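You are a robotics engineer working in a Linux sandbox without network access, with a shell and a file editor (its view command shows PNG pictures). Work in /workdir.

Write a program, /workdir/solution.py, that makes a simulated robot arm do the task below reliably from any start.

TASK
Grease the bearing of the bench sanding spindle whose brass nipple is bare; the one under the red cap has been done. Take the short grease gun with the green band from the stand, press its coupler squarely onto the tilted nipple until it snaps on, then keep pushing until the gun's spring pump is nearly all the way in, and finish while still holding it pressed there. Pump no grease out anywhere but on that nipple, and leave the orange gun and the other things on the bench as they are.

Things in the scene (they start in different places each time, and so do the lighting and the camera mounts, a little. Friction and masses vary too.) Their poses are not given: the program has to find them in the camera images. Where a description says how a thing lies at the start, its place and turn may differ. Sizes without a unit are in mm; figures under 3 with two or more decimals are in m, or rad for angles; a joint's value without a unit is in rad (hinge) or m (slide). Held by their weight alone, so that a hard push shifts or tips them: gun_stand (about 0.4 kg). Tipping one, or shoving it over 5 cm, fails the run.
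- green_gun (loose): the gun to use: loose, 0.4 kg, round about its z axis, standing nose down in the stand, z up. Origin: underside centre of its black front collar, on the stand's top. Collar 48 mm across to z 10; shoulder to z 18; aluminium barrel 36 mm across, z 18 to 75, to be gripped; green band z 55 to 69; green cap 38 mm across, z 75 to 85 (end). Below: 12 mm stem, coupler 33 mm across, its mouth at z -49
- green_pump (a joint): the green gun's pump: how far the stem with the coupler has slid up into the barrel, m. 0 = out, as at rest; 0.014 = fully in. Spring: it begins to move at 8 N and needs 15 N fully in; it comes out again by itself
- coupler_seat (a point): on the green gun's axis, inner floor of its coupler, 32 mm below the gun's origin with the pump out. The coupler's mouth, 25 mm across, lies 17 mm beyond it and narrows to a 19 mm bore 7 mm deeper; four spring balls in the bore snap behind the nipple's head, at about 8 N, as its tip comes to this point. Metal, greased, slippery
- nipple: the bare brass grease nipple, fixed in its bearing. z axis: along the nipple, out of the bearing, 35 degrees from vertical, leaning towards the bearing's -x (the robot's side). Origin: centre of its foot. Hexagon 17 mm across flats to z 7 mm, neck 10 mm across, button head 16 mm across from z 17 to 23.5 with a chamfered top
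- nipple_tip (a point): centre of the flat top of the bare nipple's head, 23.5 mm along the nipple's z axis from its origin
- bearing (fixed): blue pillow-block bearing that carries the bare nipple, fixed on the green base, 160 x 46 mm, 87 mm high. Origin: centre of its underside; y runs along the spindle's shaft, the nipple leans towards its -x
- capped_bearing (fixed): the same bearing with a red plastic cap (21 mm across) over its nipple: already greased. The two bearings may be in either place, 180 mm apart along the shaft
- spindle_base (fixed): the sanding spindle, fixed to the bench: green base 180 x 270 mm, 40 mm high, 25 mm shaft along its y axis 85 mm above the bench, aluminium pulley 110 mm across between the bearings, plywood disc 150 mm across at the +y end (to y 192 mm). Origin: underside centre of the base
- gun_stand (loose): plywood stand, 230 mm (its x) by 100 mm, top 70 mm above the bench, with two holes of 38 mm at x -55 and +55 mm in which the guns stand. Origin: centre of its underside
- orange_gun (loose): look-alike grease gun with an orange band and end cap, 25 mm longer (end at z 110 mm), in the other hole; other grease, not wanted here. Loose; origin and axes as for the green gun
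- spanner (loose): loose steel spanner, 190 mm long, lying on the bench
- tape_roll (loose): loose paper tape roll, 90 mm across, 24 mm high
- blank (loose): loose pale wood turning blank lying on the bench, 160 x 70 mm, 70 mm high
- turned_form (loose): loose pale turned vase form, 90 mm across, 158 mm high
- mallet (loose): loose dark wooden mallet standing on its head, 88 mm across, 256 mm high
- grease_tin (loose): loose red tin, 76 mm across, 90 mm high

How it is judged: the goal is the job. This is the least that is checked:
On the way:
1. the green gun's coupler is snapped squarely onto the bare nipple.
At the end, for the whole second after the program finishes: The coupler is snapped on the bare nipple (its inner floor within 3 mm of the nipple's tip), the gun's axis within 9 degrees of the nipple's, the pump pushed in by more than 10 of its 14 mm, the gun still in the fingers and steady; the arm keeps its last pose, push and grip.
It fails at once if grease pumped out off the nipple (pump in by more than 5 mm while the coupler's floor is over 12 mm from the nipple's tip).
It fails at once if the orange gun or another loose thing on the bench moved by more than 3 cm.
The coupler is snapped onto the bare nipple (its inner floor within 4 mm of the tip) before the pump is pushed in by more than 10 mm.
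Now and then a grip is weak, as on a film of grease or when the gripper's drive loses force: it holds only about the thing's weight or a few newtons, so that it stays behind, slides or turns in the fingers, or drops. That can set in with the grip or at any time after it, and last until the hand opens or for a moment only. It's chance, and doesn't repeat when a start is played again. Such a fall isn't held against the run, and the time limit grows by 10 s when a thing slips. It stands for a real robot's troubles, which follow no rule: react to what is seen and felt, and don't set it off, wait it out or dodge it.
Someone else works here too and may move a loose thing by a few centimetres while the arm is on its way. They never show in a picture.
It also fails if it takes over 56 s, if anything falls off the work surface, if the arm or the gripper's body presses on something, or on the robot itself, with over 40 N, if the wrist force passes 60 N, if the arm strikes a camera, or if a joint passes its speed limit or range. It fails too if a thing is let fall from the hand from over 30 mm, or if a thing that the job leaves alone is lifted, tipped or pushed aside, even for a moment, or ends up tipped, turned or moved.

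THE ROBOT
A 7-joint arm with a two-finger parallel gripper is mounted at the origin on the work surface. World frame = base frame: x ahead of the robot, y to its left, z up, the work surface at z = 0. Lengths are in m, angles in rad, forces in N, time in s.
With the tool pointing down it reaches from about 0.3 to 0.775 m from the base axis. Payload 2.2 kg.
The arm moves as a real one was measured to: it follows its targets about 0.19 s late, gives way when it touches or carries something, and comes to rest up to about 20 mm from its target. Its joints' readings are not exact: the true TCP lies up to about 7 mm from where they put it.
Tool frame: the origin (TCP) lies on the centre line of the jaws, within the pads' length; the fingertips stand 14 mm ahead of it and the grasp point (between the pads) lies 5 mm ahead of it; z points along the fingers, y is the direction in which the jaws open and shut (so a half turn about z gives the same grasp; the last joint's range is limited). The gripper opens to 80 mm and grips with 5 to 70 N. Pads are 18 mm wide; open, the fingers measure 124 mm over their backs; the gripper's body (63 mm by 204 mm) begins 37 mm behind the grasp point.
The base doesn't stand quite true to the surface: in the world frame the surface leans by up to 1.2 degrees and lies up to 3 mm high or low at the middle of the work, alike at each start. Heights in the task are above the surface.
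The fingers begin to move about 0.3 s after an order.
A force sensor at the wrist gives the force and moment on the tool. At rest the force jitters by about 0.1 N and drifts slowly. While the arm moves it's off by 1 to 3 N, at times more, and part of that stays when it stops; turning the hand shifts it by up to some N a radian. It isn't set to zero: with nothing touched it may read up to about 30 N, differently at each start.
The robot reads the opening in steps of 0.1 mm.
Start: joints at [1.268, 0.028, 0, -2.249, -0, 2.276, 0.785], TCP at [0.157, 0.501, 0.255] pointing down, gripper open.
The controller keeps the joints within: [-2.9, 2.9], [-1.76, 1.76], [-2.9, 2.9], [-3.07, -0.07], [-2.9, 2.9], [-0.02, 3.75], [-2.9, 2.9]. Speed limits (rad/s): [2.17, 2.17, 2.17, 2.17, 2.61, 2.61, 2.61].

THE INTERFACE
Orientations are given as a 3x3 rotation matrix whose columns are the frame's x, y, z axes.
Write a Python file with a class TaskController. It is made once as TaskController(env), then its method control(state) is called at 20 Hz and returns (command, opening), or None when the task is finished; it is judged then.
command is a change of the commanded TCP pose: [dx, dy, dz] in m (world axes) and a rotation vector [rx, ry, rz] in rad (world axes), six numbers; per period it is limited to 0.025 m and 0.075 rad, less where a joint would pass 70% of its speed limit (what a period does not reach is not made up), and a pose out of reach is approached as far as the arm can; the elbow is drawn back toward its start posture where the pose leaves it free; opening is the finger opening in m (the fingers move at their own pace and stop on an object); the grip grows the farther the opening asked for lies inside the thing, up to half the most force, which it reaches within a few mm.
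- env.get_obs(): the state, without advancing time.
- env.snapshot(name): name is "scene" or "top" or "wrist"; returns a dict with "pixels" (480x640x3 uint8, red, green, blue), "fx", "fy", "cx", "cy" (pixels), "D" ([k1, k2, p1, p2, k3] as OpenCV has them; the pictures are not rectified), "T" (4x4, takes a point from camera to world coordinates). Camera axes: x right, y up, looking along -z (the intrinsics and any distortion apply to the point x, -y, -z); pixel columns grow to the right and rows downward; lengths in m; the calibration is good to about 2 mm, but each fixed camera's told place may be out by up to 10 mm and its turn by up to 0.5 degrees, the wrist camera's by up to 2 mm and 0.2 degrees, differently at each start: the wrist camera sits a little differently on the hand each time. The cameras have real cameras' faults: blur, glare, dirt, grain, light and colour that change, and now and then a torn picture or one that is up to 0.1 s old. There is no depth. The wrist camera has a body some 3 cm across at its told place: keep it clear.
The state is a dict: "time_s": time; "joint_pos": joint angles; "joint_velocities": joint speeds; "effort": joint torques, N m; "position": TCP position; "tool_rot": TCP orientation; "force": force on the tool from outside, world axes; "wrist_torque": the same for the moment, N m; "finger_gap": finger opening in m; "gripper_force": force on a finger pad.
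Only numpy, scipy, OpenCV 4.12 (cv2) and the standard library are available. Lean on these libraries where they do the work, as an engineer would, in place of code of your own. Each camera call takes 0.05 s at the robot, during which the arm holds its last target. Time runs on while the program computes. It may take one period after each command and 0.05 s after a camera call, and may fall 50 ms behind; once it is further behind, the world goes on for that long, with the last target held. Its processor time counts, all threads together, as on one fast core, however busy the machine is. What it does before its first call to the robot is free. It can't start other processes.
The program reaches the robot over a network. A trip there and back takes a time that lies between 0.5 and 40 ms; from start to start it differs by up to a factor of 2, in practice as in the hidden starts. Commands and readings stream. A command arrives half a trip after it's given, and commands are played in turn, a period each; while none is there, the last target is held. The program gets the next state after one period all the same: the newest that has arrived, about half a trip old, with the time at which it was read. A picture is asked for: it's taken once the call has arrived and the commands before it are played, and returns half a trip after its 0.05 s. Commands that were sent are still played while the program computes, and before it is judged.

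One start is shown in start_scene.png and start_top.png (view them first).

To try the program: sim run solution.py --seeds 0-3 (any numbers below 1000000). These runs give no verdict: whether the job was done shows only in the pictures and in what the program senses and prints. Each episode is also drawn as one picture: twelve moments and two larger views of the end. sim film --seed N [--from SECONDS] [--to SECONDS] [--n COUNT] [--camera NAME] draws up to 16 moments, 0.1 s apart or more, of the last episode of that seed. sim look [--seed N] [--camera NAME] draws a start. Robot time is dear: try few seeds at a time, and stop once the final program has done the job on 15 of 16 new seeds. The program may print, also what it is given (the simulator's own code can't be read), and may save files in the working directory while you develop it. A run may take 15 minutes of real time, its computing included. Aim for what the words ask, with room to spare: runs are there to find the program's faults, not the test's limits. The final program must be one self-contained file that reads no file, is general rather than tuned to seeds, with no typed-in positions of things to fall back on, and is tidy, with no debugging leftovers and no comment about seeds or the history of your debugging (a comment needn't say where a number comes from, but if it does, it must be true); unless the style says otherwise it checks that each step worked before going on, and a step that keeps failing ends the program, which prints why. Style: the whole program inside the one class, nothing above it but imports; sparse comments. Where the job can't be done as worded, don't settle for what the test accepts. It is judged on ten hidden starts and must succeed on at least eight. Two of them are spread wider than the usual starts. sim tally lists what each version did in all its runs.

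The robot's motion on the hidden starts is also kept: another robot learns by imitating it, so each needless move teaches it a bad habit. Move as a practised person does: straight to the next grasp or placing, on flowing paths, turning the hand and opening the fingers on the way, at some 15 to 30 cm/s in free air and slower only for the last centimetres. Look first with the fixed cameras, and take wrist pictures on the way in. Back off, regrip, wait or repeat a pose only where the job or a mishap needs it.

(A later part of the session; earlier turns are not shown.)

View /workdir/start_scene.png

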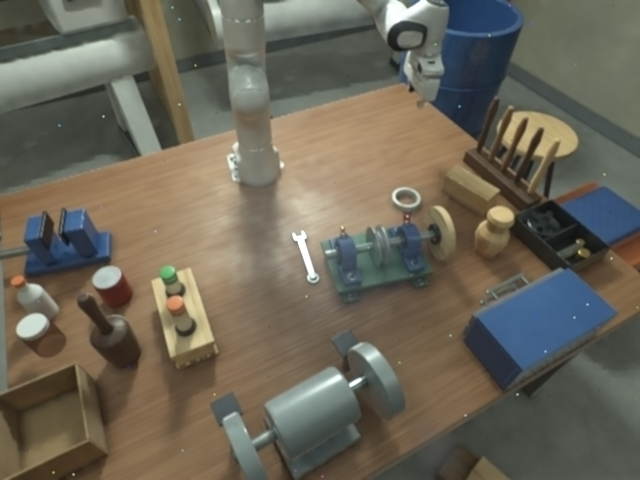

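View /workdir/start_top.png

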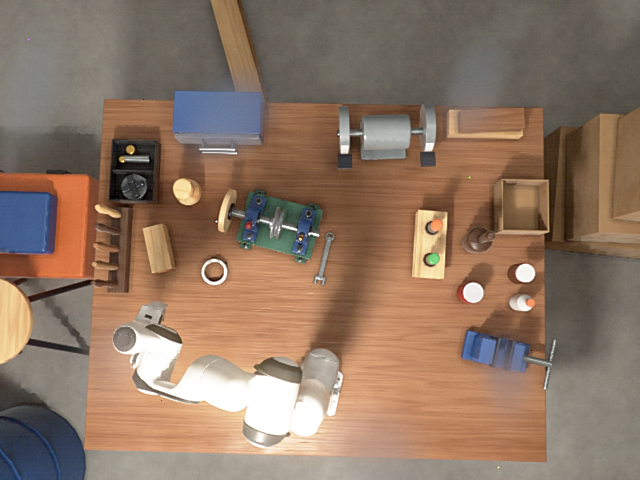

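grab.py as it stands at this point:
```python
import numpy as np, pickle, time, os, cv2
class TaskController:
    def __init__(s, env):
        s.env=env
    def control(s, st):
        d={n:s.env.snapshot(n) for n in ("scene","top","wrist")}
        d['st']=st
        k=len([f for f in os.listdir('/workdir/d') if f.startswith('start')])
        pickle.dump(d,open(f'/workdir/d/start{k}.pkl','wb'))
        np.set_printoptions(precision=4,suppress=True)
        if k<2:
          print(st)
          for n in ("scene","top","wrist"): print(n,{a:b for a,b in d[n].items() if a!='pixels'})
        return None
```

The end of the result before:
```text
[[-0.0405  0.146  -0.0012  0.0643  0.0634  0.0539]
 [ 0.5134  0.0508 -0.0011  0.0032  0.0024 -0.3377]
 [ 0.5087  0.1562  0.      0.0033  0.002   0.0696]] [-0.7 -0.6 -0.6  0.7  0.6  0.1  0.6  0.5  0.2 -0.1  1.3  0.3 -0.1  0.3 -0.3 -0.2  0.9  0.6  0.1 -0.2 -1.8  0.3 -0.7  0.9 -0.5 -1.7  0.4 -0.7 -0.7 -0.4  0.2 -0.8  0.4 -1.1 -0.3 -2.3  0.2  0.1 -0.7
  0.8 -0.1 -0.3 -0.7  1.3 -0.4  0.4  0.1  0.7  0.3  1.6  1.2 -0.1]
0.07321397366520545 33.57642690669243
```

```bash
cd /workdir; python3 - <<'E'
import pickle,cv2,numpy as np,per
from scipy.optimize import least_squares
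np.set_printoptions(precision=4,suppress=True,linewidth=200)
obs=[];T=[]
for k in (0,3):
  for p in pickle.load(open(f'd/ex{k}.pkl','rb'))[1]:
    if p['name']=='wrist': continue
    st=p['st'];c=st['position']-st['tool_rot'][:,2]*.29;uv=per.project(p,c)
    if not(30<uv[0]<610 and 20<uv[1]<460): continue
    im=cv2.resize(cv2.getRectSubPix(p['pixels'][...,::-1].copy(),(80,80),tuple(uv)),None,fx=4,fy=4,interpolation=cv2.INTER_CUBIC)
    a=np.linspace(0,6.28,24)
    for q in per.project(p,c+.035*(np.outer(np.cos(a),st['tool_rot'][:,0])+np.outer(np.sin(a),st['tool_rot'][:,1]))): cv2.circle(im,tuple(((q-uv+40)*4).astype(int)),1,(0,0,255),-1)
    T.append(im)
while len(T)%5:T.append(T[0]*0)
cv2.imwrite('a.png',np.vstack([np.hstack(T[i:i+5]) for i in range(0,len(T),5)]))
E
sim film --seed 3 --from 15.5 --to 18 --n 4 --camera scene
```

View /workdir/a.png

```text
picture: /workdir/pics/part_0_3.png
```

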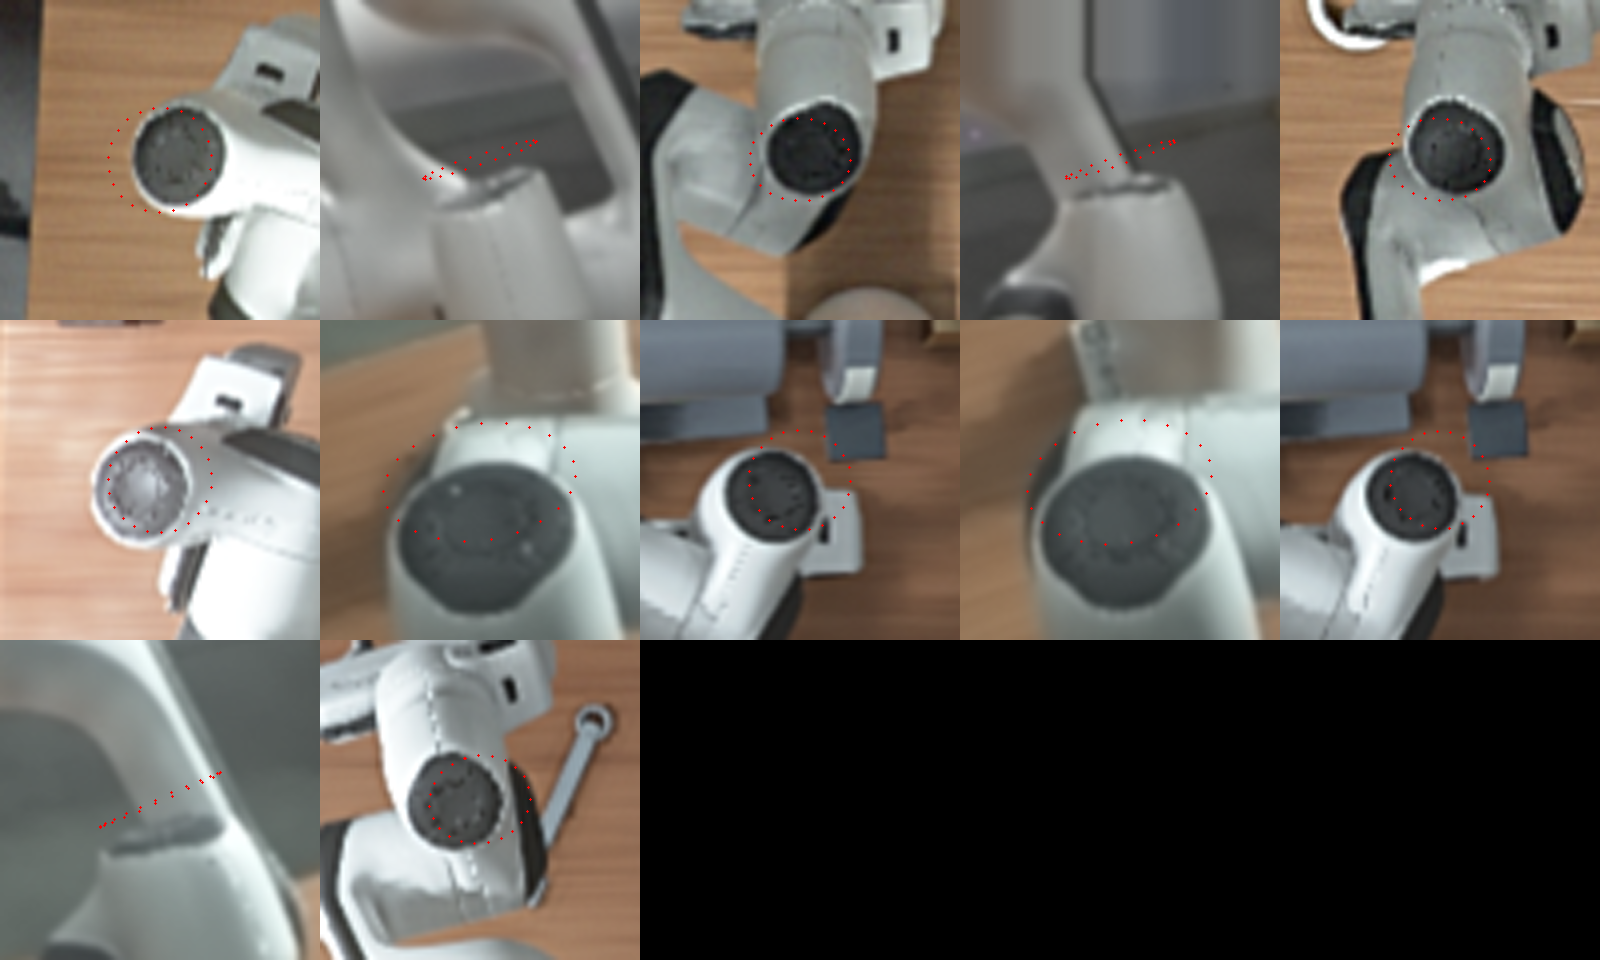

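```bash
cd /workdir; cat > solution.py <<'E'
import cv2
import numpy as np
from scipy.interpolate import BSpline
from scipy.spatial.transform import Rotation


class TaskController:
    """Takes the green grease gun from its stand and presses it onto the bare nipple.

    Rendered models are matched in the three cameras. One Kalman filter turns the matches into
    the poses of the things and the errors of the cameras and joints, so the fixed cameras can
    carry the job when the wrist picture is too dark. The steps are generators that yield one
    reference pose of the TCP per period.
    """

    class Failed(Exception):
        pass

    class Slipped(Exception):
        pass

    DT = 0.05
    UP = np.array([0.0, 0.0, 1.0])
    DOWN = np.diag([1.0, -1.0, -1.0])
    LINKS = [(0, .333, 0), (0, 0, -1), (0, .316, 1), (.0825, 0, 1), (-.0825, .384, -1), (0, 0, 1), (.088, 0, 1)]
    FRICTION = np.array([.010, .014, .012, .014, .014, .014, .020])  # lag of each joint, rad
    DISC = np.array([0.0, 0.0, -0.278])  # dark disc on the wrist, from the TCP, in the axes of link 6

    NIPPLE_TILT = np.radians(35)
    TIP_RADIUS = 0.073  # from the shaft's axis
    GRASP_Z = 0.052  # on the gun's axis; leaves the end cap just short of the palm
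    MOUTH = np.array([0.0, 0.0, -0.049])
    PUSH = 18.5

    # Layout of the filter's state. GRIP is the gun in the hand: offset, height of the grasp, pitch.
    CAMERA = {"top": slice(0, 6), "scene": slice(6, 12), "wrist": slice(12, 18)}
    JOINTS, SPINDLE, GUN, GRIP = slice(18, 25), slice(25, 29), slice(29, 32), slice(32, 35)

    WOOD, PALE, BLACK, STEEL = (150, 100, 68), (200, 180, 130), (25, 25, 25), (125, 122, 118)
    GREEN, BLUE, BASE, BRASS, RED = (50, 140, 65), (45, 70, 130), (55, 100, 78), (170, 125, 50), (175, 45, 40)

    def __init__(self, env):
        cv2.setNumThreads(1)
        self.env = env
        self.x = np.zeros(35)
        self.P = np.diag(np.r_[[.005] * 3, [.0035] * 3, [.005] * 3, [.0035] * 3, [.0012] * 3, [.002] * 3,
                               [.003] * 7, [1.0] * 10] ** 2)
        self.first = {}
        self.opening = 0.08
        self.command_pose = None
        self.build_models()
        self.steps = self.job()

    def control(self, state):
        self.state = state
        if self.command_pose is None:
            self.start_tracking()
        try:
            return self.track(*next(self.steps)), self.opening
        except StopIteration:
            return None
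        except self.Failed as why:
            print(f"Stopped at {state['time_s']:.1f} s: {why}")
            return None

    # ---- the job ----

    def job(self):
        self.survey()
        yield from self.reach_gun()
        yield from self.grip_and_lift()
        yield from self.carry()
        yield from self.press()

    def survey(self):
        top, scene = self.shoot("top"), self.shoot("scene")
        self.first = {"top": top["pixels"], "scene": scene["pixels"]}
        self.find_spindle(top)
        self.find_guns(top, scene)
        self.see_disc(top)
        for shot in (top, scene):
            self.see_bearings(shot)
            self.see_standing_gun(shot)
        self.choose_bearing(top, scene)
        self.plan_grasp(top, scene)

    def reach_gun(self):
        start, turn = self.ref
        grasp = lambda: self.to_reading(self.x[self.GUN] + self.GRASP_Z * self.UP) - 0.005 * self.grasp_rot[:, 2]
        middle = (start + grasp()) / 2
        middle[:2] *= max(1.0, 0.48 / np.hypot(*middle[:2]))
        middle[2] = 0.28
        route = lambda: [start, middle] + [grasp() + h * self.UP for h in (0.17, 0.12, 0.06, 0.0)]
        looks = [(0.5, "top"), (0.24, "scene"), (0.19, "wrist"), (0.15, "top"), (0.125, "wrist"), (0.105, "scene"),
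                 (0.085, "wrist"), (0.07, "top"), (0.055, "wrist")]
        for point, done, left in self.glide(route, 0.28, 0.025, 1.0):
            if looks and left < looks[0][0]:
                shot = self.shoot(looks.pop(0)[1])
                if shot["name"] == "top":
                    self.see_disc(shot)
                else:
                    self.see_standing_gun(shot)
            if left < 0.2:
                self.opening = 0.07
            yield point, self.blend(turn, self.grasp_rot, done / max(done + left - 0.12, 1e-6))
        for _ in range(30):
            if np.linalg.norm(self.state["position"] - grasp()) < 0.002:
                break
            yield self.ref

    def grip_and_lift(self):
        tare = self.force.copy()
        self.opening = 0.02
        for _ in range(40):
            yield self.ref
            if self.state["gripper_force"] > 30:
                break
        if not 0.033 < self.state["finger_gap"] < 0.04:
            raise self.Failed("no gun between the fingers")
        self.attach_gun()

    def carry(self):
        start, turn = self.mouth_pose()[0], self.ref[1]
        start = self.ref[0] + turn @ self.in_hand(self.MOUTH)

        def route():
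            tip, axes = self.nipple_pose()
            over = np.r_[start[:2], 0.225]
            return [start, start + 0.05 * self.UP, start + 0.12 * self.UP, over] + [
                tip + axes @ p for p in ([-.02, 0, .10], [-.017, 0, .07], [-.014, 0, .045], [0, 0, .025], [0, 0, .008])]

        looks = [(0.2, "scene"), (0.14, "wrist"), (0.12, "top"), (0.10, "wrist"), (0.085, "scene"), (0.07, "wrist"),
                 (0.06, "top"), (0.05, "wrist"), (0.042, "scene"), (0.035, "wrist"), (0.028, "top"), (0.02, "scene")]
        early = [(0.03, "wrist"), (0.04, "scene"), (0.12, "wrist")]
        for point, done, left in self.glide(route, 0.25, 0.015, 0.75):
            if early and done > early[0][0]:
                self.see_held_gun(self.shoot(early.pop(0)[1]))
            elif looks and left < looks[0][0]:
                shot = self.shoot(looks.pop(0)[1])
                self.see_held_gun(shot)
                if shot["name"] == "wrist":
                    self.see_nipple(shot)
                elif shot["name"] == "top":
                    self.see_disc(shot)
            rot = self.blend(turn, self.press_rot(), (done - 0.09) / max(done + left - 0.19, 1e-6))
            yield self.hand_for(point, self.within_reach(point, rot))

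    def press(self):
        tip, axes = self.nipple_pose()
        rot = self.press_rot()
        aim = np.array([0, 0, 0.008])
        for _ in range(30):
            if np.linalg.norm((axes.T @ (self.mouth_pose()[0] - tip))[:2]) < 0.0012:
                break
            yield self.hand_for(tip + axes @ aim, self.within_reach(tip + axes @ aim, rot))
        tare = self.force.copy()
        held = 0
        for _ in range(300):
            load = axes.T @ (self.force - tare)
            mouth = axes.T @ (self.mouth_pose()[0] - tip)
            limit = self.PUSH if mouth[2] < -0.007 else 6.0
            self.load = axes @ load
            if load[2] > 2.0 or mouth[2] < -0.007:
                self.pressing = axes[:, 2]
                self.offset[:3] -= axes[:, 2] * np.clip(0.006 * (limit - load[2]), -0.02, 0.025) * self.DT
                aim[2] = mouth[2]
            else:
                self.pressing = None
                aim[2] -= 0.015 * self.DT
            side = load[:2] - np.clip(load[:2], -0.8, 0.8)
            aim[:2] += np.clip(0.004 * side, -0.01, 0.01) * self.DT
            held = held + 1 if load[2] > self.PUSH - 1 else 0
            if held > 8:
                return
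            yield self.hand_for(tip + axes @ aim, self.within_reach(tip + axes @ aim, rot))
        raise self.Failed("the coupler does not go on")

    # ---- poses ----

    @staticmethod
    def about(axis, angle):
        return Rotation.from_euler(axis, angle).as_matrix()

    @staticmethod
    def blend(first, last, share):
        s = np.clip(share, 0, 1)
        return Rotation.from_rotvec(Rotation.from_matrix(last @ first.T).as_rotvec() * s * s * (3 - 2 * s)).as_matrix() @ first

    def jacobian(self, q):
        frame, axes, origins = np.eye(4), [], []
        for (a, d, twist), c, s in zip(self.LINKS, np.cos(q), np.sin(q)):
            k = 1 - abs(twist)
            frame = frame @ [[c, -s, 0, a], [s * k, c * k, -twist, -d * twist], [s * twist, c * twist, k, d * k], [0, 0, 0, 1]]
            axes.append(frame[:3, 2])
            origins.append(frame[:3, 3])
        return np.vstack([np.cross(axes, frame[:3, 3] + 0.2054 * frame[:3, 2] - origins).T, np.transpose(axes)])

    def to_reading(self, point):
        """Where the joint readings put the hand when it truly is at this point."""
        error = self.J @ self.smooth[self.JOINTS]
        return point - error[:3] - np.cross(error[3:], np.clip(point - self.state["position"], -0.15, 0.15))

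    def nipple_pose(self):
        axes = self.about("z", self.smooth[self.SPINDLE][3]) @ self.about("y", -self.NIPPLE_TILT)
        return self.to_reading(self.place("spindle", self.tip(self.side), self.smooth[None])[0, 0]), axes

    def tip(self, side):
        return np.array([0, 0.09 * side, 0.085]) + self.TIP_RADIUS * self.about("y", -self.NIPPLE_TILT)[:, 2]

    def in_hand(self, point):
        return self.place("grip", point, self.smooth[None])[0, 0]

    def mouth_pose(self):
        rot = self.state["tool_rot"]
        return self.state["position"] + rot @ self.in_hand(self.MOUTH), rot

    def hand_for(self, mouth, rot):
        return mouth - rot @ self.in_hand(self.MOUTH), rot

    def press_rot(self):
        return self.nipple_pose()[1] @ self.DOWN @ self.about("y", -self.smooth[self.GRIP][2])

    def lean_needed(self, tcp, rot):
        """How much more upright the hand must be to keep the elbow clear of its folded limit."""
        arm = rot.T @ (tcp - 0.333 * self.UP) - 0.2054 * self.UP
        return max(0.0, (0.225 - np.hypot(arm[2], np.hypot(*arm[:2]) - 0.088)) / 0.2)

    def within_reach(self, mouth, rot):
        return rot @ self.about("y", -self.lean_needed(*self.hand_for(mouth, rot)))

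    def plan_grasp(self, top, scene):
        tip, axes = self.nipple_pose()
        pitch = np.clip(self.lean_needed(tip + 0.106 * axes[:, 2], axes @ self.DOWN) - 0.05, 0, 0.26)
        gun = self.x[self.GUN][:2]
        mallet = self.find_mallet(top, scene)

        def cost(yaw):
            into = self.about("z", yaw)[:2, :2].T
            gaps = [np.linalg.norm(into @ self.orange - [0.07 + 0.08 * pitch, 0]) - 0.04]
            for centre, radius in ((self.orange, 0.02), (mallet - gun, 0.025)):
                outside = np.abs(into @ centre - [0.07 * pitch, 0]) - [0.035, 0.102]
                gaps.append(np.linalg.norm(np.maximum(outside, 0)) + min(outside.max(), 0) - radius)
            return np.sum(np.maximum(np.array([0.02, 0.025, 0.03]) - gaps, 0) ** 2) * 1e4 + abs(yaw - self.x[self.SPINDLE][3])

        yaw = min(np.radians(np.arange(-70, 71, 4)), key=cost)
        self.grasp_rot = self.about("z", yaw) @ self.DOWN @ self.about("y", -pitch)

    # ---- motion ----

    def start_tracking(self):
        self.ref = self.command_pose = self.lagged = (self.state["position"].copy(), self.state["tool_rot"].copy())
        self.offset, self.boost = np.zeros(6), np.zeros(6)
        self.force = self.state["force"].copy()
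        self.J = self.jacobian(self.state["joint_pos"])
        self.pressing = None
        self.smooth = self.x.copy()

    @staticmethod
    def between(a, b):
        return np.r_[b[0] - a[0], Rotation.from_matrix(b[1] @ a[1].T).as_rotvec()]

    @staticmethod
    def moved(pose, step):
        return pose[0] + step[:3], Rotation.from_rotvec(step[3:]).as_matrix() @ pose[1]

    def track(self, point, rot):
        """Command that makes the soft, sticky arm follow the reference."""
        state = self.state
        self.force += 0.5 * (state["force"] - self.force)
        self.J = self.jacobian(state["joint_pos"])
        self.smooth += 0.35 * (self.x - self.smooth)
        self.lagged = self.moved(self.lagged, 0.3 * self.between(self.lagged, self.ref))
        speed = self.between(self.ref, (point, rot)) / self.DT
        error = self.between((state["position"], state["tool_rot"]), self.lagged)
        if self.pressing is not None:
            error[:3] -= self.pressing * (error[:3] @ self.pressing)
            speed[:] = 0
        self.ref = (point, rot)
        trust = 1 / (1 + (np.linalg.norm(speed[:3]) / 0.08) ** 2 + (np.linalg.norm(speed[3:]) / 0.2) ** 2)
        self.offset += 2.0 * trust * error * self.DT
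        wanted = np.linalg.pinv(self.J) @ (trust * error + 0.15 * speed)
        self.boost += 0.5 * (self.J @ (self.FRICTION * np.tanh(wanted / 0.006)) - self.boost)
        step = self.between(self.command_pose, self.moved(self.ref, self.offset + self.boost))
        step /= max(1.0, np.linalg.norm(step[:3]) / 0.022, np.linalg.norm(step[3:]) / 0.06)
        self.command_pose = self.moved(self.command_pose, step)
        return step

    def glide(self, route, top_speed, end_speed, braking):
        """Points along a spline whose control points may shift, with the lengths done and left."""
        grid = np.linspace(0, 1, 200)
        points = np.array(route())
        basis = BSpline.design_matrix(grid, np.r_[0, 0, np.linspace(0, 1, len(points) - 1), 1, 1], 2)
        u = speed = 0.0
        while u < 1:
            points += 0.35 * (route() - points)
            curve = basis @ points
            length = np.r_[0, np.cumsum(np.linalg.norm(np.diff(curve, axis=0), axis=1))]
            done = np.interp(u, grid, length)
            left = length[-1] - done
            speed = min(top_speed, speed + 0.4 * self.DT, end_speed + braking * left)
            done += min(speed * self.DT, left + 1e-9)
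            u = np.interp(done, length, grid)
            yield np.array([np.interp(u, grid, c) for c in curve.T]), done, length[-1] - done

    # ---- models and filter ----

    @staticmethod
    def drum(r0, z0, z1, r1=None, sides=20):
        a = np.arange(sides) * 2 * np.pi / sides
        ring = np.c_[np.cos(a), np.sin(a), np.zeros(sides)]
        return np.vstack([ring * r0 + [0, 0, z0], ring * (r0 if r1 is None else r1) + [0, 0, z1]]) / 1000

    @staticmethod
    def box(xs, ys, zs):
        return np.array([(x, y, z) for x in xs for y in ys for z in zs]) / 1000

    def build_models(self):
        """Each model is a list of convex parts: (layer, corners, colour). No colour: hides what is behind."""
        drum, box = self.drum, self.box
        self.gun_model = [(2, p, c) for p, c in (
            (drum(16.5, -49, -38), (120, 95, 50)), (drum(14, -38, -27), (95, 80, 60)), (drum(6, -27, 0), (70, 60, 55)),
            (drum(24, 0, 10), self.BLACK), (drum(22, 10, 18, 18), self.BLACK), (drum(18, 18, 55), (115, 105, 90)),
            (drum(18.4, 55, 69), (40, 110, 50)), (drum(18, 69, 75), (100, 105, 85)), (drum(19, 75, 83), (40, 110, 50)),
            (drum(19, 83, 85, 17), self.GREEN))]
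        self.stand_model = [(0, drum(60, -1, 0), self.PALE)] + self.gun_model[3:]
        self.hand_model = [(2, box((-33, 33), (-104, 104), (-100, -32)), None)] + [
            (2, box((-10, 10), (19 * s, 36 * s), (-32, 14)), None) for s in (-1, 1)]
        self.disc_model = [(0, drum(42, 0, 0), (190, 190, 190)), (1, drum(31, 0, 0), (60, 60, 60))]
        shaft = lambda p: p @ self.about("x", -np.pi / 2).T + [0, 0, 0.085]
        parts = [(0, box((-90, 90), (-135, 135), (0, 40)), self.BASE), (2, shaft(drum(55, -14, 14)), self.STEEL),
                 (2, shaft(drum(75, 174, 192)), (170, 145, 95))]
        parts += [(2, shaft(drum(12.5, a, b)), self.STEEL) for a, b in ((-145, -109), (-71, -14), (14, 71), (109, 174))]
        for y in (-90, 90):
            parts += [(1, box((-80, 80), (y - 23, y + 23), (40, 54)), self.BLUE),
                      (2, np.vstack([shaft(drum(42, y - 19, y + 19)), box((-50, 50), (y - 19, y + 19), (54, 60))]), self.BLUE)]
            for x in (-1, 1):
                parts += [(1.5, drum(12, 54, 56) + [x * 0.063, y / 1000, 0], (95, 95, 100)),
                          (1.6, drum(8, 56, 63) + [x * 0.063, y / 1000, 0], (50, 50, 55)),
                          (-1, box((90 * x, 112 * x), (y * 1.12 - 18, y * 1.12 + 18), (0, 7)), self.BASE)]
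        self.spindle_model = parts
        self.nipple_parts = [(drum(9.8, -23.5, -16.5, sides=6), self.BRASS), (drum(5, -16.5, -6.5), self.BRASS),
                             (drum(8, -6.5, -2.5), self.BRASS), (drum(8, -2.5, 0, 5), self.BRASS)]
        self.cap_parts = [(drum(10.5, -19, 0), self.RED)]
        self.side = 1

    def on_bearing(self, parts, side):
        return [(3, p @ self.about("y", -self.NIPPLE_TILT).T + self.tip(side), c) for p, c in parts]

    def place(self, frame, points, X, shot=None):
        """Points of a frame in the world (in the tool frame for "grip"), for each state in the rows of X."""
        points = np.atleast_2d(points)[None]
        x, y, z = points.transpose(2, 0, 1)
        if frame == "stand":
            return points + X[:, None, self.GUN]
        if frame == "spindle":
            pose = X[:, None, self.SPINDLE]
            c, s = np.cos(pose[..., 3]), np.sin(pose[..., 3])
            return np.stack([c * x - s * y, s * x + c * y, z + 0 * c], -1) + pose[..., :3]
        if frame in ("grip", "held"):
            offset, height, pitch = X[:, None, self.GRIP].transpose(2, 0, 1)
            c, s, ahead = np.cos(pitch), np.sin(pitch), height - z
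            points = np.stack([offset + c * x + s * ahead, 0 * c - y, 0.005 + c * ahead - s * x], -1)
            if frame == "grip":
                return points
        error = (X[:, self.JOINTS] @ shot["J"].T)[:, None]
        arm = points @ shot["rot"].T
        return shot["tcp"] + arm + error[..., :3] + np.cross(error[..., 3:], arm)

    def pixel(self, shot, world, X):
        if shot["name"] == "wrist":
            error = (X[:, self.JOINTS] @ shot["J"].T)[:, None]
            world = world - error[..., :3] - np.cross(error[..., 3:], world - shot["tcp"])
        error = X[:, None, self.CAMERA[shot["name"]]]
        q = (world - shot["T"][:3, 3]) @ shot["T"][:3, :3]
        q = (q - error[..., :3] - np.cross(error[..., 3:], q)) * [1, -1, -1]
        flat = np.clip(q[..., :2] / np.maximum(q[..., 2:], 0.02), -1.2, 1.2)
        rays = np.concatenate([flat, np.ones_like(flat[..., :1])], -1)
        return cv2.projectPoints(rays.reshape(-1, 3), np.zeros(3), np.zeros(3), shot["K"], shot["D"])[0].reshape(flat.shape)

    def linearise(self, function):
        values = function(self.x + np.vstack([np.zeros(len(self.x)), 1e-5 * np.eye(len(self.x))]))
        return values[0], (values[1:] - values[0]).T / 1e-5

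    def fuse(self, miss, H, noise):
        gain = np.linalg.solve(H @ self.P @ H.T + noise, H @ self.P).T
        self.x += gain @ miss
        self.P -= gain @ H @ self.P
        self.P = (self.P + self.P.T) / 2

    def reset(self, block, value, spread):
        self.x[block] = self.smooth[block] = value
        self.P[block, :] = self.P[:, block] = 0
        self.P[block, block] = np.diag(np.square(spread))

    def attach_gun(self):
        hand = {"tcp": self.state["position"], "rot": self.state["tool_rot"], "J": self.J}
        up = hand["rot"].T @ self.UP
        self.reset(self.GRIP, [0, self.GRASP_Z, np.arctan2(-up[0], -up[2])], [0.02, 0.02, 0.012])
        centre = self.GRASP_Z * self.UP
        miss, H = self.linearise(lambda X: (self.place("held", centre, X, hand) - self.place("stand", centre, X))[:, 0]
                                 @ hand["rot"][:, [0, 2]])
        self.fuse(-miss, H, np.diag([0.001, 0.0007]) ** 2)
        self.smooth = self.x.copy()

    # ---- seeing ----

    def shoot(self, name):
        before = self.env.get_obs()
        shot = dict(self.env.snapshot(name), name=name)
        after = self.env.get_obs()
        poses = [(s["position"], s["tool_rot"]) for s in (before, after)]
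        span = max(after["time_s"] - before["time_s"], self.DT)
        shot["speed"] = self.between(*poses) / span
        shot["tcp"], shot["rot"] = self.moved(poses[1], -self.DT * shot["speed"])
        shot["J"], shot["q7"] = self.jacobian(after["joint_pos"]), after["joint_pos"][6]
        shot["K"] = np.array([[shot["fx"], 0, shot["cx"]], [0, shot["fy"], shot["cy"]], [0, 0, 1]])
        shot["D"] = np.asarray(shot["D"], float)
        return shot

    @staticmethod
    def tones(image):
        """Warmth, greenness and brightness, in a form that exposure hardly changes."""
        r, g, b = cv2.split(image + 8)
        total = r + g + b
        return cv2.merge([(r - b) / total, 2 * (g - (r + b) / 2) / total, 0.25 * cv2.log(total)])

    def render(self, shot, parts, corner, size, shrink):
        """Colours, cover and hidden area of the parts (world corners) in a square window of the picture."""
        pixels = self.pixel(shot, np.vstack([p for _, p, _ in parts])[None], self.x[None])[0]
        pixels = np.round(((pixels - corner) / shrink * 4 + 1.5) * 16).astype(np.int32)
        outlines = np.split(pixels, np.cumsum([len(p) for _, p, _ in parts])[:-1])
        order = [(layer, -np.linalg.norm(p.mean(0) - shot["T"][:3, 3])) for layer, p, _ in parts]
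        canvas = np.zeros((4 * size, 4 * size, 4), np.uint8)
        hidden = np.zeros((4 * size, 4 * size), np.uint8)
        for i in sorted(range(len(parts)), key=order.__getitem__):
            hull, colour = cv2.convexHull(outlines[i]), parts[i][2]
            if colour is None:
                cv2.fillConvexPoly(hidden, hull, 255, shift=4)
            else:
                cv2.fillConvexPoly(canvas, hull, (*colour, 255), shift=4)
        canvas, hidden = (cv2.resize(a, (size, size), interpolation=cv2.INTER_AREA) for a in (canvas, hidden))
        return canvas[..., :3].astype(np.float32), canvas[..., 3:].astype(np.float32) / 255, hidden > 0

    def match(self, shot, parts, anchor, centre, radius, reach, backdrop):
        """Match scores of the rendered parts for shifts around their expected place, and a shift's size in pixels."""
        half = radius * shot["fx"] / np.linalg.norm(anchor - shot["T"][:3, 3])
        shrink = max(1, int(np.ceil(half / 36)))
        n, m = int(half / shrink) + 1, int(np.clip(reach / shrink, 4, 45))

        def window(image, k):
            side = (2 * k + 1) * shrink
            patch = cv2.getRectSubPix(image, (side, side), tuple(np.round(centre) + (side + 1) % 2 / 2))
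            return cv2.resize(patch.astype(np.float32), (2 * k + 1,) * 2, interpolation=cv2.INTER_AREA)

        def edges(image, blur):
            tones = self.tones(cv2.GaussianBlur(image, (0, 0), blur))
            return tones - cv2.GaussianBlur(tones, (0, 0), 2.5)

        pad = 5
        corner = np.round(centre) + (shrink + 1) % 2 / 2 - (n + pad) * shrink
        colours, cover, hidden = self.render(shot, parts, corner, 2 * (n + pad) + 1, shrink)
        if backdrop is None:
            first = self.first[shot["name"]]
            backdrop = window(first, n + pad)
            colours *= np.median(first[120:360:6, 160:480:6], axis=(0, 1)) / self.WOOD
        template = edges((colours + (1 - cover) * backdrop).astype(np.float32), 1.0)[pad:-pad, pad:-pad]
        mask = (cv2.dilate(cover[..., 0], np.ones((5, 5))) > 0.3) & ~hidden
        mask = mask[pad:-pad, pad:-pad] & (np.hypot(*np.mgrid[-n:n + 1, -n:n + 1]) <= n)
        if mask.sum() < 30:
            return np.zeros((3, 3), np.float32), shrink
        image = edges(window(shot["pixels"], n + m + pad), 0.7)[pad:-pad, pad:-pad]
        template, mask = template * mask[..., None], mask.astype(np.float32)
        energy = cv2.matchTemplate(np.sum(image ** 2, 2), mask, cv2.TM_CCORR) + 1e-4 * mask.sum()
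        return cv2.matchTemplate(image, template, cv2.TM_CCORR) / np.sqrt(energy * np.sum(template ** 2) + 1e-9), shrink

    def observe(self, shot, frame, model, anchor, radius, backdrop, least, error, roam=0.0, extra=()):
        """Match the model around one of its points and update the filter. Returns whether it was found."""
        centre, H = self.linearise(lambda X: self.pixel(shot, self.place(frame, anchor, X, shot), X)[:, 0])
        now = self.x[None]
        world = self.place(frame, anchor, now, shot)
        scale = shot["fx"] / np.linalg.norm(world - shot["T"][:3, 3])
        if np.any(np.abs(centre - [320, 240]) > np.array([320, 240]) - 0.6 * radius * scale):
            return False
        # A picture may be stale, so it says little along the way that the point moves in it.
        moving = (frame in ("held", "tool")) - (shot["name"] == "wrist")
        drift = moving * 0.04 * (shot["speed"][:3] + np.cross(shot["speed"][3:], world - shot["tcp"]))
        drift = self.pixel(shot, world + drift, now)[0, 0] - centre
        noise = np.eye(2) * ((error * scale) ** 2 + 0.3 ** 2) + np.outer(drift, drift)
        spread = H @ self.P @ H.T + noise
        parts = [(layer, self.place(f, p, now, shot)[0], c) for f, m in ((frame, model), *extra) for layer, p, c in m]
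        reach = 4 * np.sqrt(np.linalg.eigvalsh(spread)[1]) + 2 + roam * scale
        scores, shrink = self.match(shot, parts, world[0, 0], centre, radius, reach, backdrop)
        _, score, _, (j, i) = cv2.minMaxLoc(scores)
        self.report(shot, frame, anchor, score)
        if score < least or min(i, j) == 0 or max(i, j) == len(scores) - 1:
            return False
        slope, = [np.array([scores[i, j + 1] - scores[i, j - 1], scores[i + 1, j] - scores[i - 1, j]]) / 2]
        twist = (scores[i + 1, j + 1] + scores[i - 1, j - 1] - scores[i + 1, j - 1] - scores[i - 1, j + 1]) / 4
        curve = -np.array([[scores[i, j + 1] + scores[i, j - 1] - 2 * score, twist],
                           [twist, scores[i + 1, j] + scores[i - 1, j] - 2 * score]], float)
        if np.linalg.eigvalsh(curve)[0] < 1e-3:
            return False
        miss = (np.array([j, i]) - len(scores) // 2 + np.clip(np.linalg.solve(curve, slope), -1, 1)) * shrink
        noise += 0.05 * (1 - score) * shrink ** 2 * np.linalg.inv(curve)
        surprise = miss @ np.linalg.solve(H @ self.P @ H.T + noise, miss)
        self.report(shot, frame, anchor, score, miss / scale, surprise)
        if surprise > 16:
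            if not roam or score < least + 0.1:
                return False
            self.P[self.GUN, self.GUN] += np.diag([roam, roam, 0]) ** 2
        self.fuse(miss, H, noise)
        return True

    def report(self, *a):
        pass

    def see_disc(self, shot):
        turn = self.about("z", np.pi / 4 - shot["q7"])
        model = [(layer, (p + self.DISC) @ turn.T, c) for layer, p, c in self.disc_model]
        return self.observe(shot, "tool", model, turn @ self.DISC, 0.038, (190, 190, 190), 0.55, 0.001)

    def see_bearings(self, shot):
        return [self.observe(shot, "spindle", self.spindle_model, [0, 0.09 * side, 0.07], 0.11, self.WOOD, 0.3, 0.001)
                for side in (-1, 1)]

    def see_standing_gun(self, shot):
        return self.observe(shot, "stand", self.stand_model, [0, 0, 0.08], 0.032, self.PALE, 0.5, 0.001, roam=0.05)

    def see_held_gun(self, shot):
        wrist = shot["name"] == "wrist"
        spots = (([0.018, 0, 0.055], 0.022), ([0.012, 0, 0], 0.03)) if wrist else (([0, 0, -0.015], 0.045),)
        return [self.observe(shot, "held", self.gun_model, anchor, radius, self.WOOD if wrist else None, 0.4, 0.0008,
                             extra=[("tool", self.hand_model)]) for anchor, radius in spots]

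    def see_nipple(self, shot):
        cover = [("held", [(2, p, None) for _, p, _ in self.gun_model[:4]])]
        found = self.observe(shot, "spindle", self.on_bearing(self.nipple_parts, self.side), self.tip(self.side),
                             0.018, self.BLUE, 0.5, 0.0006, extra=cover)
        self.observe(shot, "spindle", self.on_bearing(self.cap_parts, -self.side), self.tip(-self.side),
                     0.02, self.BLUE, 0.5, 0.0015, extra=cover)
        return found

    def sample(self, shot, points, blur=0.8):
        """Mean colour shares (red, green, blue) and brightness of the picture at world points."""
        if "soft" not in shot:
            shot["soft"] = cv2.GaussianBlur(shot["pixels"], (0, 0), blur).astype(np.float32) + 8
        q = (points - shot["T"][:3, 3]) @ shot["T"][:3, :3] * [1, -1, -1]
        flat = q[..., :2] / q[..., 2:]
        r2 = np.sum(flat ** 2, -1, keepdims=True)
        where = flat * (1 + r2 * (shot["D"][0] + r2 * shot["D"][1])) * [shot["fx"], shot["fy"]] + [shot["cx"], shot["cy"]]
        colour = cv2.remap(shot["soft"], where.astype(np.float32), None, cv2.INTER_LINEAR, borderMode=cv2.BORDER_REPLICATE)
        total = colour.sum(2)
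        return (*cv2.split(colour / total[..., None]), total)

    @staticmethod
    def plane(step, z):
        x, y = np.mgrid[0.15:0.95:step, -0.65:0.65:step]
        return np.dstack([x, y, np.full_like(x, z)])

    def find_spindle(self, top):
        step, n = 0.008, 22
        grid = self.plane(step, 0.05)
        r, g, b, _ = self.sample(top, grid)
        colours = cv2.merge([np.clip(g - r, -0.06, 0.04), np.clip(b - g, -0.04, 0.04)])
        x, y = np.mgrid[-n:n + 1, -n:n + 1] * step
        found = []
        for yaw in np.radians(np.arange(-60, 61, 4)):
            across, along = np.abs(x * np.cos(yaw) + y * np.sin(yaw)), np.abs(y * np.cos(yaw) - x * np.sin(yaw))
            template = np.dstack([(across < 0.09) & (along < 0.135), (across < 0.08) & (np.abs(along - 0.09) < 0.023)])
            _, score, _, (j, i) = cv2.minMaxLoc(cv2.matchTemplate(colours, template.astype(np.float32), cv2.TM_CCOEFF_NORMED))
            found.append((score, *grid[i + n, j + n, :2], 0.0, yaw))
        if max(found)[0] < 0.5:
            raise self.Failed("the spindle is not to be seen")
        self.reset(self.SPINDLE, max(found)[1:], [0.012, 0.012, 0.003, 0.04])

    def find_guns(self, top, scene):
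        grid = self.plane(0.005, 0.15)
        evidence = 0
        for shot in (top, scene):
            r, g, b, _ = self.sample(shot, grid)
            green = np.clip(g - np.maximum(r, b), 0, 0.1)
            blobs = np.maximum(cv2.GaussianBlur(green, (0, 0), 2) - 2 * cv2.GaussianBlur(green, (0, 0), 7), 0)
            evidence = evidence + (blobs if shot is top else cv2.dilate(blobs, np.ones((13, 13))))
        evidence[np.linalg.norm(grid[..., :2] - self.x[self.SPINDLE][:2], axis=2) < 0.16] = 0
        if evidence.max() < 0.02:
            raise self.Failed("the green gun is not to be seen")
        gun = grid[np.unravel_index(evidence.argmax(), evidence.shape)]
        self.reset(self.GUN, [gun[0], gun[1], 0.07], [0.015, 0.015, 0.003])

    def choose_bearing(self, top, scene):
        """The bare nipple is the one at which the two fixed cameras see less red."""
        redness = {}
        for side in (-1, 1):
            centre = self.place("spindle", self.tip(side) - 0.006 * self.UP, self.x[None])
            redness[side] = 0
            for shot, weight in ((top, 1.0), (scene, 0.5)):
                patch = cv2.getRectSubPix(shot["soft"], (7, 7), tuple(self.pixel(shot, centre, self.x[None])[0, 0]))
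                r, g, b = cv2.split(patch)
                redness[side] += weight * np.sort((r - g - np.maximum(g - b, 0)) / (r + g + b), axis=None)[-10:].mean()
        self.side = min(redness, key=redness.get)
        self.redness = redness
        self.find_orange(top, scene)

    def find_orange(self, top, scene):
        angles = np.radians(np.arange(0, 360, 3))
        ways = np.c_[np.cos(angles), np.sin(angles), 0 * angles]
        score = 0
        for shot in (top, scene):
            def at(along, across, z):
                points = self.x[self.GUN] + along * ways + across * np.cross(self.UP, ways) + z * self.UP
                where = self.pixel(shot, points[None], self.x[None]).astype(np.float32)
                colour = cv2.remap(shot["soft"], where, None, cv2.INTER_LINEAR)[0]
                return (colour[:, 0] - colour[:, 1]) / colour.sum(1)
            board = np.mean([at(a, c, 0) for a in (0.06, 0.1, 0.15) for c in (-0.038, 0.038)], 0)
            score = score + at(0.11, 0, 0.107) - 2 * board
        self.orange = 0.11 * ways[np.argmax(score), :2]

    def find_mallet(self, top, scene):
        """The darkest round patch near the stand; a shadow taken for it only costs a turn of the hand."""
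        grid = self.plane(0.008, 0.08)
        contrast = 0
        for shot in (top, scene):
            light = cv2.log(self.sample(shot, grid)[3])
            contrast = contrast + cv2.GaussianBlur(light, (0, 0), 9) - cv2.GaussianBlur(light, (0, 0), 3.5)
        off = grid[..., :2] - self.x[self.GUN][:2]
        free = (np.linalg.norm(off, axis=2) < 0.3) & (np.linalg.norm(off - self.orange / 2, axis=2) > 0.09)
        free &= np.linalg.norm(grid[..., :2] - self.x[self.SPINDLE][:2], axis=2) > 0.2
        return grid[free][np.argmax(contrast[free]), :2]
E
cat > offline0.py <<'E'
import pickle,cv2,numpy as np,time,sys,glob
from solution import TaskController as TC
np.set_printoptions(precision=1,suppress=True,linewidth=200)
class Env:
    def __init__(s,d): s.d=d
    def get_obs(s): return s.d['st']
    def snapshot(s,n): return s.d[n]
ims=[]
for k in range(16):
    d=pickle.load(open(f'd/start{k}.pkl','rb'));c=TC(Env(d));c.state=d['st'];c.start_tracking()
    out=[]
    def rep(shot,frame,anchor,score,miss=None,sur=None):
        if miss is None: out.append(f"{shot['name'][0]}{frame[:2]} {score:.2f}")
        else: out[-1]+=f" {miss*1000} {sur:.0f}"
    c.report=rep
    t=time.process_time();c.survey();t=time.process_time()-t
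    print(k,f"{t:.2f}",' | '.join(out),{a:round(float(b),2) for a,b in c.redness.items()})
    sh=c.shoot('top');im=d['top']['pixels'][...,::-1].copy();im=cv2.resize(im,None,fx=1.2,fy=1.2)
    m=c.find_mallet(sh,c.shoot('scene'));g=c.x[c.GUN]
    P=lambda p:tuple((c.pixel(sh,np.array(p)[None,None],c.x[None])[0,0]*1.2).astype(int))
    for p,col in ((c.place('spindle',c.tip(c.side),c.x[None])[0,0],(0,255,255)),(g+[0,0,.085],(0,255,0)),(g+np.r_[c.orange,.11],(0,0,255)),(np.r_[m,.08],(255,0,255))): cv2.circle(im,P(p),9,col,1)
    cv2.polylines(im,[np.array([P(g+[0,0,.1]+c.grasp_rot@[a,b,0]) for a,b in((.032,.102),(.032,.015),(.085,0),(.032,-.015),(.032,-.102),(-.032,-.102),(-.032,.102))])],True,(255,255,255))
    ims.append(im[160:400,210:660])
cv2.imwrite('a.png',np.vstack([np.hstack(ims[i*4:i*4+4]) for i in range(4)]))
E
python3 offline0.py
```

View /workdir/a.png

```text
0 0.48 tto 0.58 [-17.4   6.9] 4 | tsp 0.59 [ 18.4 -11. ] 3 | tsp 0.58 [2.2 4. ] 0 | tst 0.88 [18.5 -7.1] 2 | ssp 0.28 | ssp 0.38 [ 0.1 11. ] 2 | sst 0.59 [-1.7 10.7] 5 {-1: 0.45, 1: 0.01}
1 0.46 tto 0.70 [ -3.8 -11.5] 2 | tsp 0.60 [ 5.8 11.7] 1 | tsp 0.52 [-0.2  2.5] 0 | tst 0.90 [6.7 6.3] 0 | ssp 0.67 [ 2.6 -8.2] 1 | ssp 0.67 [ 0.3 -2.3] 0 | sst 0.34 {-1: 0.3, 1: -0.0}
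2 0.47 tto 0.66 [ -3.3 -14.4] 3 | tsp 0.60 [3.8 8.2] 0 | tsp 0.57 [-0.5  5.5] 1 | tst 0.81 [5.6 9. ] 0 | ssp 0.54 [ 7.9 -6.4] 2 | ssp 0.55 [-4.6 -1. ] 1 | sst 0.42 {-1: 0.02, 1: 0.29}
3 0.46 tto 0.70 [10.3 -2.3] 1 | tsp 0.65 [-11.   -1.4] 1 | tsp 0.63 [-0.9 -2.6] 0 | tst 0.87 [-6.2 -0.3] 0 | ssp 0.49 [4.9 2.1] 0 | ssp 0.51 [-3.7  0.4] 1 | sst 0.27 {-1: 0.26, 1: -0.01}
4 0.46 tto 0.66 [ 0.6 -5.4] 0 | tsp 0.60 [0.3 5. ] 0 | tsp 0.50 [ 1.6 -1.7] 0 | tst 0.86 [-0.5  1.9] 0 | ssp 0.39 [-0.9 -0.1] 0 | ssp 0.47 [0.4 0.4] 0 | sst 0.52 [-0.6 14.4] 8 {-1: 0.01, 1: 0.26}
5 0.47 tto 0.71 [0.1 0.5] 0 | tsp 0.65 [ 0.9 -1.9] 0 | tsp 0.64 [ 2.4 -3.6] 1 | tst 0.86 [ 0.6 -3.4] 0 | ssp 0.61 [ 2.3 -2.6] 0 | ssp 0.63 [-1.7 -1.3] 0 | sst 0.50 {-1: 0.36, 1: -0.0}
6 0.46 tto 0.57 [9.9 2.9] 1 | tsp 0.67 [-6.8  0.9] 0 | tsp 0.57 [-0.1 -2.1] 0 | tst 0.86 [-6.  -5.5] 0 | ssp 0.62 [ 3.3 -2.1] 0 | ssp 0.52 [-2.9 -0.6] 0 | sst 0.53 [-1.5  6. ] 2 {-1: 0.04, 1: 0.48}
7 0.46 tto 0.71 [ 4.8 -5.1] 1 | tsp 0.66 [-4.2  1.9] 0 | tsp 0.62 [-0.7 -1.8] 0 | tst 0.87 [-4.1  6. ] 0 | ssp 0.50 [ 7.2 10.9] 3 | ssp 0.52 [-2.3  5.9] 2 | sst 0.37 {-1: 0.01, 1: 0.33}
8 0.47 tto 0.72 [ 5.9 -2. ] 0 | tsp 0.65 [-3.  -1.1] 0 | tsp 0.68 [-0.1  3.1] 0 | tst 0.84 [-5.1  1.7] 0 | ssp 0.55 [ 0.1 -7.6] 1 | ssp 0.58 [-5.2 -0.5] 2 | sst 0.38 {-1: 0.43, 1: 0.02}
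9 0.46 tto 0.60 [ -4.  -17.8] 4 | tsp 0.61 [ 7.6 16.6] 2 | tsp 0.53 [-0.1 -0.1] 0 | tst 0.82 [ 5.9 14.8] 1 | ssp 0.31 [ 7.1 -7.1] 2 | ssp 0.43 [-1.4  0.2] 0 | sst 0.50 [0.4 3.6] 1 {-1: 0.02, 1: 0.34}
10 0.47 tto 0.69 [-4.5 -3.7] 0 | tsp 0.66 [ 6.1 -2.6] 0 | tsp 0.67 [-0.4  3.7] 0 | tst 0.87 [4.9 0.3] 0 | ssp 0.60 [12.   3.7] 3 | ssp 0.65 [-0.1  0.1] 0 | sst 0.44 {-1: 0.31, 1: 0.05}
11 0.47 tto 0.65 [ 2.1 13.1] 2 | tsp 0.65 [ -0.8 -15.4] 1 | tsp 0.61 [-0.4 -2.9] 0 | tst 0.85 [ -2.9 -10.4] 0 | ssp 0.43 [-6.1  0.2] 1 | ssp 0.51 [-3.6  1.1] 1 | sst 0.46 {-1: 0.0, 1: 0.2}
12 0.47 tto 0.65 [-7.8 -9. ] 2 | tsp 0.66 [8.3 3.2] 1 | tsp 0.62 [0.8 3.1] 0 | tst 0.87 [7.6 5.5] 0 | ssp 0.49 [ 4.1 11.5] 2 | ssp 0.30 | sst 0.52 [-2.9  7.5] 3 {-1: 0.44, 1: 0.08}
13 0.46 tto 0.63 [ -6.7 -14.2] 3 | tsp 0.57 [ 7.1 15.1] 2 | tsp 0.53 [ 0.7 -2.4] 0 | tst 0.85 [8.1 9.3] 1 | ssp 0.42 [-2.6 -4.2] 0 | ssp 0.52 [-2.8 -0.1] 0 | sst 0.51 [1.2 2.1] 0 {-1: 0.36, 1: 0.01}
14 0.47 tto 0.69 [-6.1  3.6] 1 | tsp 0.67 [ 3.1 -0.4] 0 | tsp 0.60 [-0.9 -3.5] 0 | tst 0.89 [ 7.6 -5.3] 0 | ssp 0.29 | ssp 0.29 | sst 0.53 [ 1.3 -1. ] 0 {-1: 0.01, 1: 0.38}
15 0.47 tto 0.67 [-6.4  1.7] 1 | tsp 0.63 [ 9.1 -8.3] 1 | tsp 0.59 [-0.3  3.4] 0 | tst 0.90 [4.2 0.5] 0 | ssp 0.26 | ssp 0.30 | sst 0.54 [1.8 6.6] 1 {-1: -0.0, 1: 0.36}
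```

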